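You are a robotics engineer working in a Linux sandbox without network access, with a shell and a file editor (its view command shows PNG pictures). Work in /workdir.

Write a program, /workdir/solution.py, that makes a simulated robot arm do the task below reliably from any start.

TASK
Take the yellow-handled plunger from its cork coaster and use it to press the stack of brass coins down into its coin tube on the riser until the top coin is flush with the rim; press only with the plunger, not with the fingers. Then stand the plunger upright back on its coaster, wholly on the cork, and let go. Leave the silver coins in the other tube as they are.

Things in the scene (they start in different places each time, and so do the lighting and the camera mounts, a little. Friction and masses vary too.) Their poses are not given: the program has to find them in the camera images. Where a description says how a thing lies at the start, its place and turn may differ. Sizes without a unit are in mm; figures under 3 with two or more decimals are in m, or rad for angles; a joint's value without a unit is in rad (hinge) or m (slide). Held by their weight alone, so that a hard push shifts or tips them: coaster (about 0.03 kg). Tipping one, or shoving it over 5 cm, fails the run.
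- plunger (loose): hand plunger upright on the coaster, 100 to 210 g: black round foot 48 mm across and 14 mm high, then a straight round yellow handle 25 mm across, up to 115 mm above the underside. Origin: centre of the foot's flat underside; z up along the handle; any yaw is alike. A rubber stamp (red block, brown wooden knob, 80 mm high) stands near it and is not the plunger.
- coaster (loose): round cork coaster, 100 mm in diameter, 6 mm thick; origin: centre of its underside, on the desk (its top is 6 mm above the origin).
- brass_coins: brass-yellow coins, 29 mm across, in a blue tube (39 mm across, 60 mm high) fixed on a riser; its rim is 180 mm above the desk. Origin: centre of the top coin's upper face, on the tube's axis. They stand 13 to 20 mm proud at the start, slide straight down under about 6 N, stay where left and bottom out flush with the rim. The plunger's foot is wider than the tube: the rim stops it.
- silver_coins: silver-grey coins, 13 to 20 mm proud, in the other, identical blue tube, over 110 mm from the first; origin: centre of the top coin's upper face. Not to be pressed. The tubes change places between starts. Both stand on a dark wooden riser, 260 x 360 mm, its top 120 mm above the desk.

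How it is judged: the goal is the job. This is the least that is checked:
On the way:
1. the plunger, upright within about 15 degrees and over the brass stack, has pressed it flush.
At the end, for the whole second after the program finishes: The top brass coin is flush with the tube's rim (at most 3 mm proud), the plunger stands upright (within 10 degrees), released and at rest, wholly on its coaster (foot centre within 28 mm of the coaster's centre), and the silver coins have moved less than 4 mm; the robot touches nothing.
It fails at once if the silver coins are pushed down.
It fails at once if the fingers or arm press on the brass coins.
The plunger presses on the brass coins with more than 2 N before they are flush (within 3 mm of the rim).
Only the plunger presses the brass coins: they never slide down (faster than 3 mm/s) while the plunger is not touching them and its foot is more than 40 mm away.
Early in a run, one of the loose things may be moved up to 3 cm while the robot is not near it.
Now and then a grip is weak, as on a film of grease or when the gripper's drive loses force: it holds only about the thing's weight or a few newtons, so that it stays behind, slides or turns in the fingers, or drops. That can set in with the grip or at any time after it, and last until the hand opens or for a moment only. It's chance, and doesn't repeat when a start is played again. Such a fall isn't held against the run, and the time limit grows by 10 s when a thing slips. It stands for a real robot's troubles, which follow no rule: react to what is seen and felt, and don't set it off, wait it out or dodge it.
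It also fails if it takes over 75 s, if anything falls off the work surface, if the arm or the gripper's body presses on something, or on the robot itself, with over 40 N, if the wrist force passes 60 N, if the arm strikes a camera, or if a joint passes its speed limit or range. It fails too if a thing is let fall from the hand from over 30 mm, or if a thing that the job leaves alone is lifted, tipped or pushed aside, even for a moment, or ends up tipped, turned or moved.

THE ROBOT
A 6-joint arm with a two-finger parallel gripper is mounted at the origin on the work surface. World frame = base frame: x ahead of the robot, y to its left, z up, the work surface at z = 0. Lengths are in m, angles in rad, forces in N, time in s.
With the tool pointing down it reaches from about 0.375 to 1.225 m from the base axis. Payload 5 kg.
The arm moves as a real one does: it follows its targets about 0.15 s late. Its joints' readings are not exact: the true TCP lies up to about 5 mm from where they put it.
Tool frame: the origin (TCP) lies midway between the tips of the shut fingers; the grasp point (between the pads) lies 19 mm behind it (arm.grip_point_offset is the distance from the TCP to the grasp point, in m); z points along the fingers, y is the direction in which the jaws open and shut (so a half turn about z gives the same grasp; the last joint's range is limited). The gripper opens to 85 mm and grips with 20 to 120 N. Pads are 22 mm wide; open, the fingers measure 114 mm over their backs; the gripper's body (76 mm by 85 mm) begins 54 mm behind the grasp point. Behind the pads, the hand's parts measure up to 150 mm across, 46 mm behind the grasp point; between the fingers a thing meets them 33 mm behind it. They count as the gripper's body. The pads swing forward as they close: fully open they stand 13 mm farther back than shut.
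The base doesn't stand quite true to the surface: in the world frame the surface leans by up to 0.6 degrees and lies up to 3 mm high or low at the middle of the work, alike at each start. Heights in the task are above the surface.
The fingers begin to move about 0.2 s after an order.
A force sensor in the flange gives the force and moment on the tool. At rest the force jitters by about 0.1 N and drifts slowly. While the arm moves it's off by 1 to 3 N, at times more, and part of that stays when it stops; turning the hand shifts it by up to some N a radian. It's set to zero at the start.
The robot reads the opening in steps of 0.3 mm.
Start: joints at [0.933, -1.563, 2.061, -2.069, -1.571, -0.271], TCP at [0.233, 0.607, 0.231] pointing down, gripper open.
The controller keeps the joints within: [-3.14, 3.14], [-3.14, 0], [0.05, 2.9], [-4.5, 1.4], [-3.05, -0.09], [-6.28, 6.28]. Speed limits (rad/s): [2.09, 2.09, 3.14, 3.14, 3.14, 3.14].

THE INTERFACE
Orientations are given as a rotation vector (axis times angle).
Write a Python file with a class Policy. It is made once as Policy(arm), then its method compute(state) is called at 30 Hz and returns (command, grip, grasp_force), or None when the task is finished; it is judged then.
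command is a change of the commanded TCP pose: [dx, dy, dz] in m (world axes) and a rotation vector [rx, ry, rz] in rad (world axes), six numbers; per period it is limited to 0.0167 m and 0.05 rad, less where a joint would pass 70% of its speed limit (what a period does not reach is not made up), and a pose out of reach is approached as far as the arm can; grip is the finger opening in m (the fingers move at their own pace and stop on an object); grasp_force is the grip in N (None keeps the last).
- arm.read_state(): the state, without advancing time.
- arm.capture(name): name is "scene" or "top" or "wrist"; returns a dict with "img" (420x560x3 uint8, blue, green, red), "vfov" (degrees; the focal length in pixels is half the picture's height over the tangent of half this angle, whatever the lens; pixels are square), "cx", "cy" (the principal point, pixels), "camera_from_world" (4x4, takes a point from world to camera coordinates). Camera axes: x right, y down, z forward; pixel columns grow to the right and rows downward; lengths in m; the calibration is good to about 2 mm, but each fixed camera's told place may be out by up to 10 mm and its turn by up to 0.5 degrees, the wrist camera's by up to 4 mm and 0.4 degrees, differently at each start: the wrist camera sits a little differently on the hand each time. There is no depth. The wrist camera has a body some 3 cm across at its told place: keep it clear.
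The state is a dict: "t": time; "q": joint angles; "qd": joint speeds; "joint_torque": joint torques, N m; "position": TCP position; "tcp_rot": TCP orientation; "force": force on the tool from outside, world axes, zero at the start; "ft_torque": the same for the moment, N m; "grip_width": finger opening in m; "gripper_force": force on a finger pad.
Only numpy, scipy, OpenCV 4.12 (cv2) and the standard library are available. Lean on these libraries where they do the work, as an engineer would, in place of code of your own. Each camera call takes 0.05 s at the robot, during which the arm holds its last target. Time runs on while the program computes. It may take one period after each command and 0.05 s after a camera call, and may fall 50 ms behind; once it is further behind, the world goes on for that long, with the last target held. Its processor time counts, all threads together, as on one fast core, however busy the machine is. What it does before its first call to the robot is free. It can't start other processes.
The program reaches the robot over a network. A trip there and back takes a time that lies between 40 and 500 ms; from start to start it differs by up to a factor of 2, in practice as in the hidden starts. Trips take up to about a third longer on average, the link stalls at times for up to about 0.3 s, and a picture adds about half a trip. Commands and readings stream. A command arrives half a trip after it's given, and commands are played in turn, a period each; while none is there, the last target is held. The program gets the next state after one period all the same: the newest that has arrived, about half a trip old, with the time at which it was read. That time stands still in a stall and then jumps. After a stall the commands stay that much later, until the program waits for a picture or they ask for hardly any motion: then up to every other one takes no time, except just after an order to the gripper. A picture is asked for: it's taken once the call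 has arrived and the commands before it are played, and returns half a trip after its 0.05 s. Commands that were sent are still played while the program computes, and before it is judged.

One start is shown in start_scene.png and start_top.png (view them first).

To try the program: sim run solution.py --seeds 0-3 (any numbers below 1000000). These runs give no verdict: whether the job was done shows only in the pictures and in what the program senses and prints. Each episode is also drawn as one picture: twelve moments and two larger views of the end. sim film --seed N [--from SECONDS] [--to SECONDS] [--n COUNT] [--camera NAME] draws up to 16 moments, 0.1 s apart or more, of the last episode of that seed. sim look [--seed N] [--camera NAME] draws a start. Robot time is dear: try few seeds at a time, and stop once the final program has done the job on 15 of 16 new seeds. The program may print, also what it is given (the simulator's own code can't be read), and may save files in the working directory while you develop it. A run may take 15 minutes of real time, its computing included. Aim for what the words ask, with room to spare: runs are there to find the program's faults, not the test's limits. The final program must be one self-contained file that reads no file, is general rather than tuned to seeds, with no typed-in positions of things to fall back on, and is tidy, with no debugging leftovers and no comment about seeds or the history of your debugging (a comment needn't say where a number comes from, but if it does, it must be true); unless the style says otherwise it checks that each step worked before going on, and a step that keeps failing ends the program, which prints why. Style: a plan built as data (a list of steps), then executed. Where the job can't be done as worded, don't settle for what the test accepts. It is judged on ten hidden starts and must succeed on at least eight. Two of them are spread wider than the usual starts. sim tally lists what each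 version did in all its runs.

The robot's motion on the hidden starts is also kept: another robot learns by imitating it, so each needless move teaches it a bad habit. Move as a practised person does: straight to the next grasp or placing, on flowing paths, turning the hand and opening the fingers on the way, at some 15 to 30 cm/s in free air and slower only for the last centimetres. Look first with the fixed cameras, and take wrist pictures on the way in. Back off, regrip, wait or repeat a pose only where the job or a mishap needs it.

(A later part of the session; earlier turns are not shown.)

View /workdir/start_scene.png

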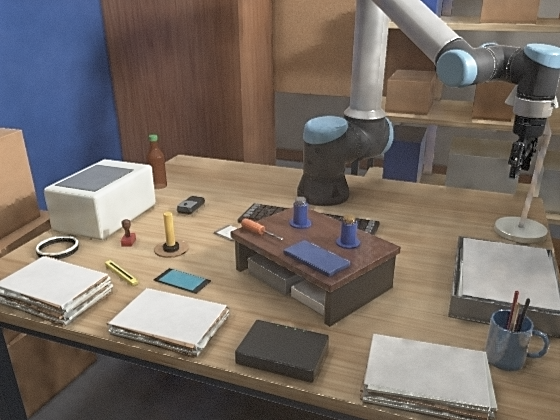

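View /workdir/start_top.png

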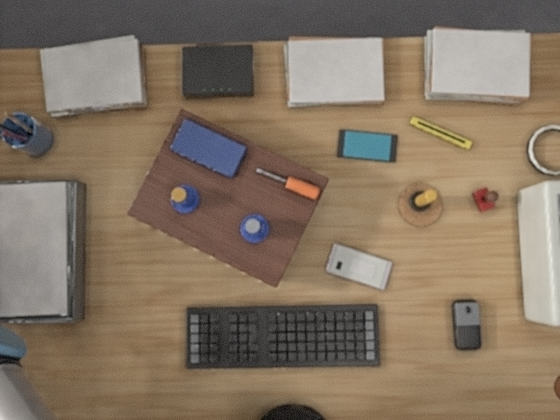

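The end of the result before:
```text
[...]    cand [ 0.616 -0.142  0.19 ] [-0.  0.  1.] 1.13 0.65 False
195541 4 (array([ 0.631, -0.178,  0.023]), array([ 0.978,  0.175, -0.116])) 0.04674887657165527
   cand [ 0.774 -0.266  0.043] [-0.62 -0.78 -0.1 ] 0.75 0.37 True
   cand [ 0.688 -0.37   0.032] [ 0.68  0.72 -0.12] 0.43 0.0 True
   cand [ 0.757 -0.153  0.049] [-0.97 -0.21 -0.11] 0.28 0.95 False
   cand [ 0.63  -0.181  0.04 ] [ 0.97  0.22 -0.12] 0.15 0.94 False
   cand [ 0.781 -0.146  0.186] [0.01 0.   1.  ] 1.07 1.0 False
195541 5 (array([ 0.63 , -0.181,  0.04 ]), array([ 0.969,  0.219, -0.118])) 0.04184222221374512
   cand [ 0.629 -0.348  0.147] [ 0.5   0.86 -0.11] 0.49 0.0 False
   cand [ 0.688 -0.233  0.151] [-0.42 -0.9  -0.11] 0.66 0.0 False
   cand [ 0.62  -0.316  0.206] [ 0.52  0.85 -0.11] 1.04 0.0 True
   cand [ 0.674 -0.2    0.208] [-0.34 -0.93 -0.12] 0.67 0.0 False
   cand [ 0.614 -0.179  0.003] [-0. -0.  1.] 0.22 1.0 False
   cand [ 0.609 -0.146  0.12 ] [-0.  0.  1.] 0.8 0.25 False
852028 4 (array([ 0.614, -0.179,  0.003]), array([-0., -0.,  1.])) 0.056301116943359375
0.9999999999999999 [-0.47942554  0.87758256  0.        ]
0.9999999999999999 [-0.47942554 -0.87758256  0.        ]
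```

```bash
cd /workdir; cat solution.py harness.py drop.py | sed 's/AT0/35/; s/ATN/40/' > dev.py; sim run dev.py --seeds 13-15 | grep -v -E "score|held|cand"
```

```text
seed 13: ran (28.53 s, 0.35 s of it while the program computed)
  peaks (forces smoothed over 0.04 s; joint_speed as a share of its limit): {'wrist_N': 22.03, 'joint_speed': 0.29}
  printed:
    /workdir/data/r110640.pkl
    drop at 35
       [(array([0.57  , 0.1323, 0.    ]), np.float32(-0.012372006)), (array([0.5304, 0.2789, 0.    ]), np.float32(0.2875217))] [ 0.5863 -0.1439  0.006 ] [ 0.6114 -0.2778  0.0267]
      0.5 s  done: find the things
       plunger [ 0.5764 -0.1471  0.0022] [-0.0038  0.0005  1.    ]
       coaster [ 0.5794 -0.1421  0.0022]
      4.5 s  done: reach over the plunger
       hold [ 0.4  0.6 69.3] [-0.  -0.2]
       coaster [ 0.5794 -0.1421  0.0062]
      6.2 s  done: grasp the plunger
      8.2 s  mishap (carry the plunger to the brass coins): the plunger slipped out of the fingers
      9.7 s  done: find the fallen plunger
       plunger [ 0.568  -0.0682 -0.0048] [-0.0066  0.0044  1.    ]
     11.8 s  done: reach over the plunger
       hold [ 0.8  0.6 68.3] [-0.  0.]
     13.5 s  done: grasp the plunger
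       hold [ 0.2  0.6 68.8] [-0.1 -0. ]
     16.3 s  done: carry the plunger to the brass coins
       stop 0.001582418031917665 0.008191299701290218
     19.6 s  done: press the coins flush
       hold [ 0.3  0.6 69.2] [-0.1 -0.2]
       coaster [ 0.5804 -0.1421  0.0062]
     23.1 s  done: carry the plunger to the coaster
       touch -0.001073780986567921
     25.6 s  done: stand the plunger on the cork
       plunger [ 0.5798 -0.1416  0.0045] [-0.0027 -0.0011  1.    ]
       coaster [ 0.5804 -0.1431  0.0062]
     27.1 s  done: let go and withdraw
    The brass coins are flush and the plunger stands on its coaster.
seed 14: stopped at 18.17 s: the force at the wrist passed 60 N (18.17 s, 0.25 s of it while the program computed)
  peaks (forces smoothed over 0.04 s; joint_speed as a share of its limit): {'wrist_N': 62.93, 'joint_speed': 0.33}
  printed:
    /workdir/data/r88652.pkl
    drop at 47
       [(array([0.5229, 0.1996, 0.    ]), np.float32(-0.019300833)), (array([0.5143, 0.3521, 0.    ]), np.float32(0.28828213))] [ 0.4881 -0.2147  0.006 ] [ 0.4636 -0.3475  0.0267]
      0.5 s  done: find the things
       plunger [ 0.4875 -0.226  -0.0026] [-0.0028  0.0064  1.    ]
       coaster [ 0.4845 -0.217  -0.0026]
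      4.5 s  done: reach over the plunger
       hold [ 1.  -0.1 68. ] [-0.  -0.2]
       coaster [ 0.4865 -0.216   0.0027]
      6.2 s  done: grasp the plunger
      8.5 s  mishap (carry the plunger to the brass coins): the plunger slipped out of the fingers
      9.9 s  done: find the fallen plunger
       plunger [0.5656 0.0635 0.0208] [ 0.9944 -0.0901 -0.0545]
     15.3 s  done: reach over the plunger
seed 15: ran (56.09 s, 0.52 s of it while the program computed)
  peaks (forces smoothed over 0.04 s; joint_speed as a share of its limit): {'wrist_N': 25.2, 'joint_speed': 0.39}
  printed:
    /workdir/data/r164308.pkl
    drop at 63
       [(array([0.5165, 0.2409, 0.    ]), np.float32(-0.0012480997)), (array([0.4722, 0.1072, 0.    ]), np.float32(0.2974916))] [ 0.5564 -0.159   0.006 ] [ 0.5329 -0.2803  0.0267]
      0.8 s  done: find the things
       plunger [ 0.5494 -0.1655 -0.0023] [-0.0007  0.0095  1.    ]
       coaster [ 0.5444 -0.1635 -0.0023]
      5.0 s  done: reach over the plunger
       hold [ 0.8 -4.3 67.4] [-0.  -0.5]
       coaster [ 0.5454 -0.1615  0.0036]
      7.0 s  done: grasp the plunger
       hold [ 1.3 -4.7 66.9] [ 0.  -0.3]
      9.7 s  done: carry the plunger to the brass coins
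     10.5 s  mishap (press the coins flush): the plunger slipped out of the fingers
     12.4 s  done: find the fallen plunger
       plunger [ 0.4431 -0.2012  0.0248] [ 0.1727  0.9795 -0.1033]
     17.7 s  done: reach over the plunger
       hold [76.8 -2.6 10.6] [-55.5  -1.8]
     22.0 s  done: grasp the plunger
       hold [76.6 -2.2 11. ] [-55.5  -2.1]
       coaster [ 0.5484 -0.1555  0.0036]
     31.1 s  done: carry the plunger to the coaster
       touch 0.0032856341948866857
     33.3 s  done: stand the plunger on the cork
       plunger [ 0.5454 -0.1559  0.0059] [-0.0017  0.0018  1.    ]
       coaster [ 0.5464 -0.1565  0.0036]
     35.1 s  done: let go and withdraw
       plunger [ 0.5414 -0.1657 -0.0026] [0.0002 0.0057 1.    ]
     39.8 s  done: reach over the plunger
       hold [ 1.2 -4.4 67.5] [-0.  -0.5]
     41.7 s  done: grasp the plunger
       hold [ 1.8 -4.7 66.7] [ 0.  -0.2]
     44.2 s  done: carry the plunger to the brass coins
       stop 0.0012691024368466641 0.006796713332660705
     47.8 s  done: press the coins flush
       hold [ 2.3 -4.5 66. ] [ 0.1 -0.4]
       coaster [ 0.5454 -0.1625  0.0036]
     50.6 s  done: carry the plunger to the coaster
       touch 0.001335602504295083
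     52.8 s  done: stand the plunger on the cork
       plunger [ 0.5455 -0.1648 -0.0025] [-0.0018  0.0019  1.    ]
       coaster [ 0.5454 -0.1635  0.0036]
     54.6 s  done: let go and withdraw
    The brass coins are flush and the plunger stands on its coaster.
seed 13 drawn, picture: /workdir/pics/film_23_13.png
seed 14 drawn, picture: /workdir/pics/film_23_14.png
seed 15 drawn, picture: /workdir/pics/film_23_15.png
3 run
```

```bash
cd /workdir; sim film --seed 14 --from 15 --to 18.2 --n 12 --camera wrist; ls -la data/r88652.pkl
```

View /workdir/pics/film_23_14.png

```text
picture: /workdir/pics/part_0_14.png
-rw-r--r-- 1 agent agent 3703514 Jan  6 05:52 data/r88652.pkl
```

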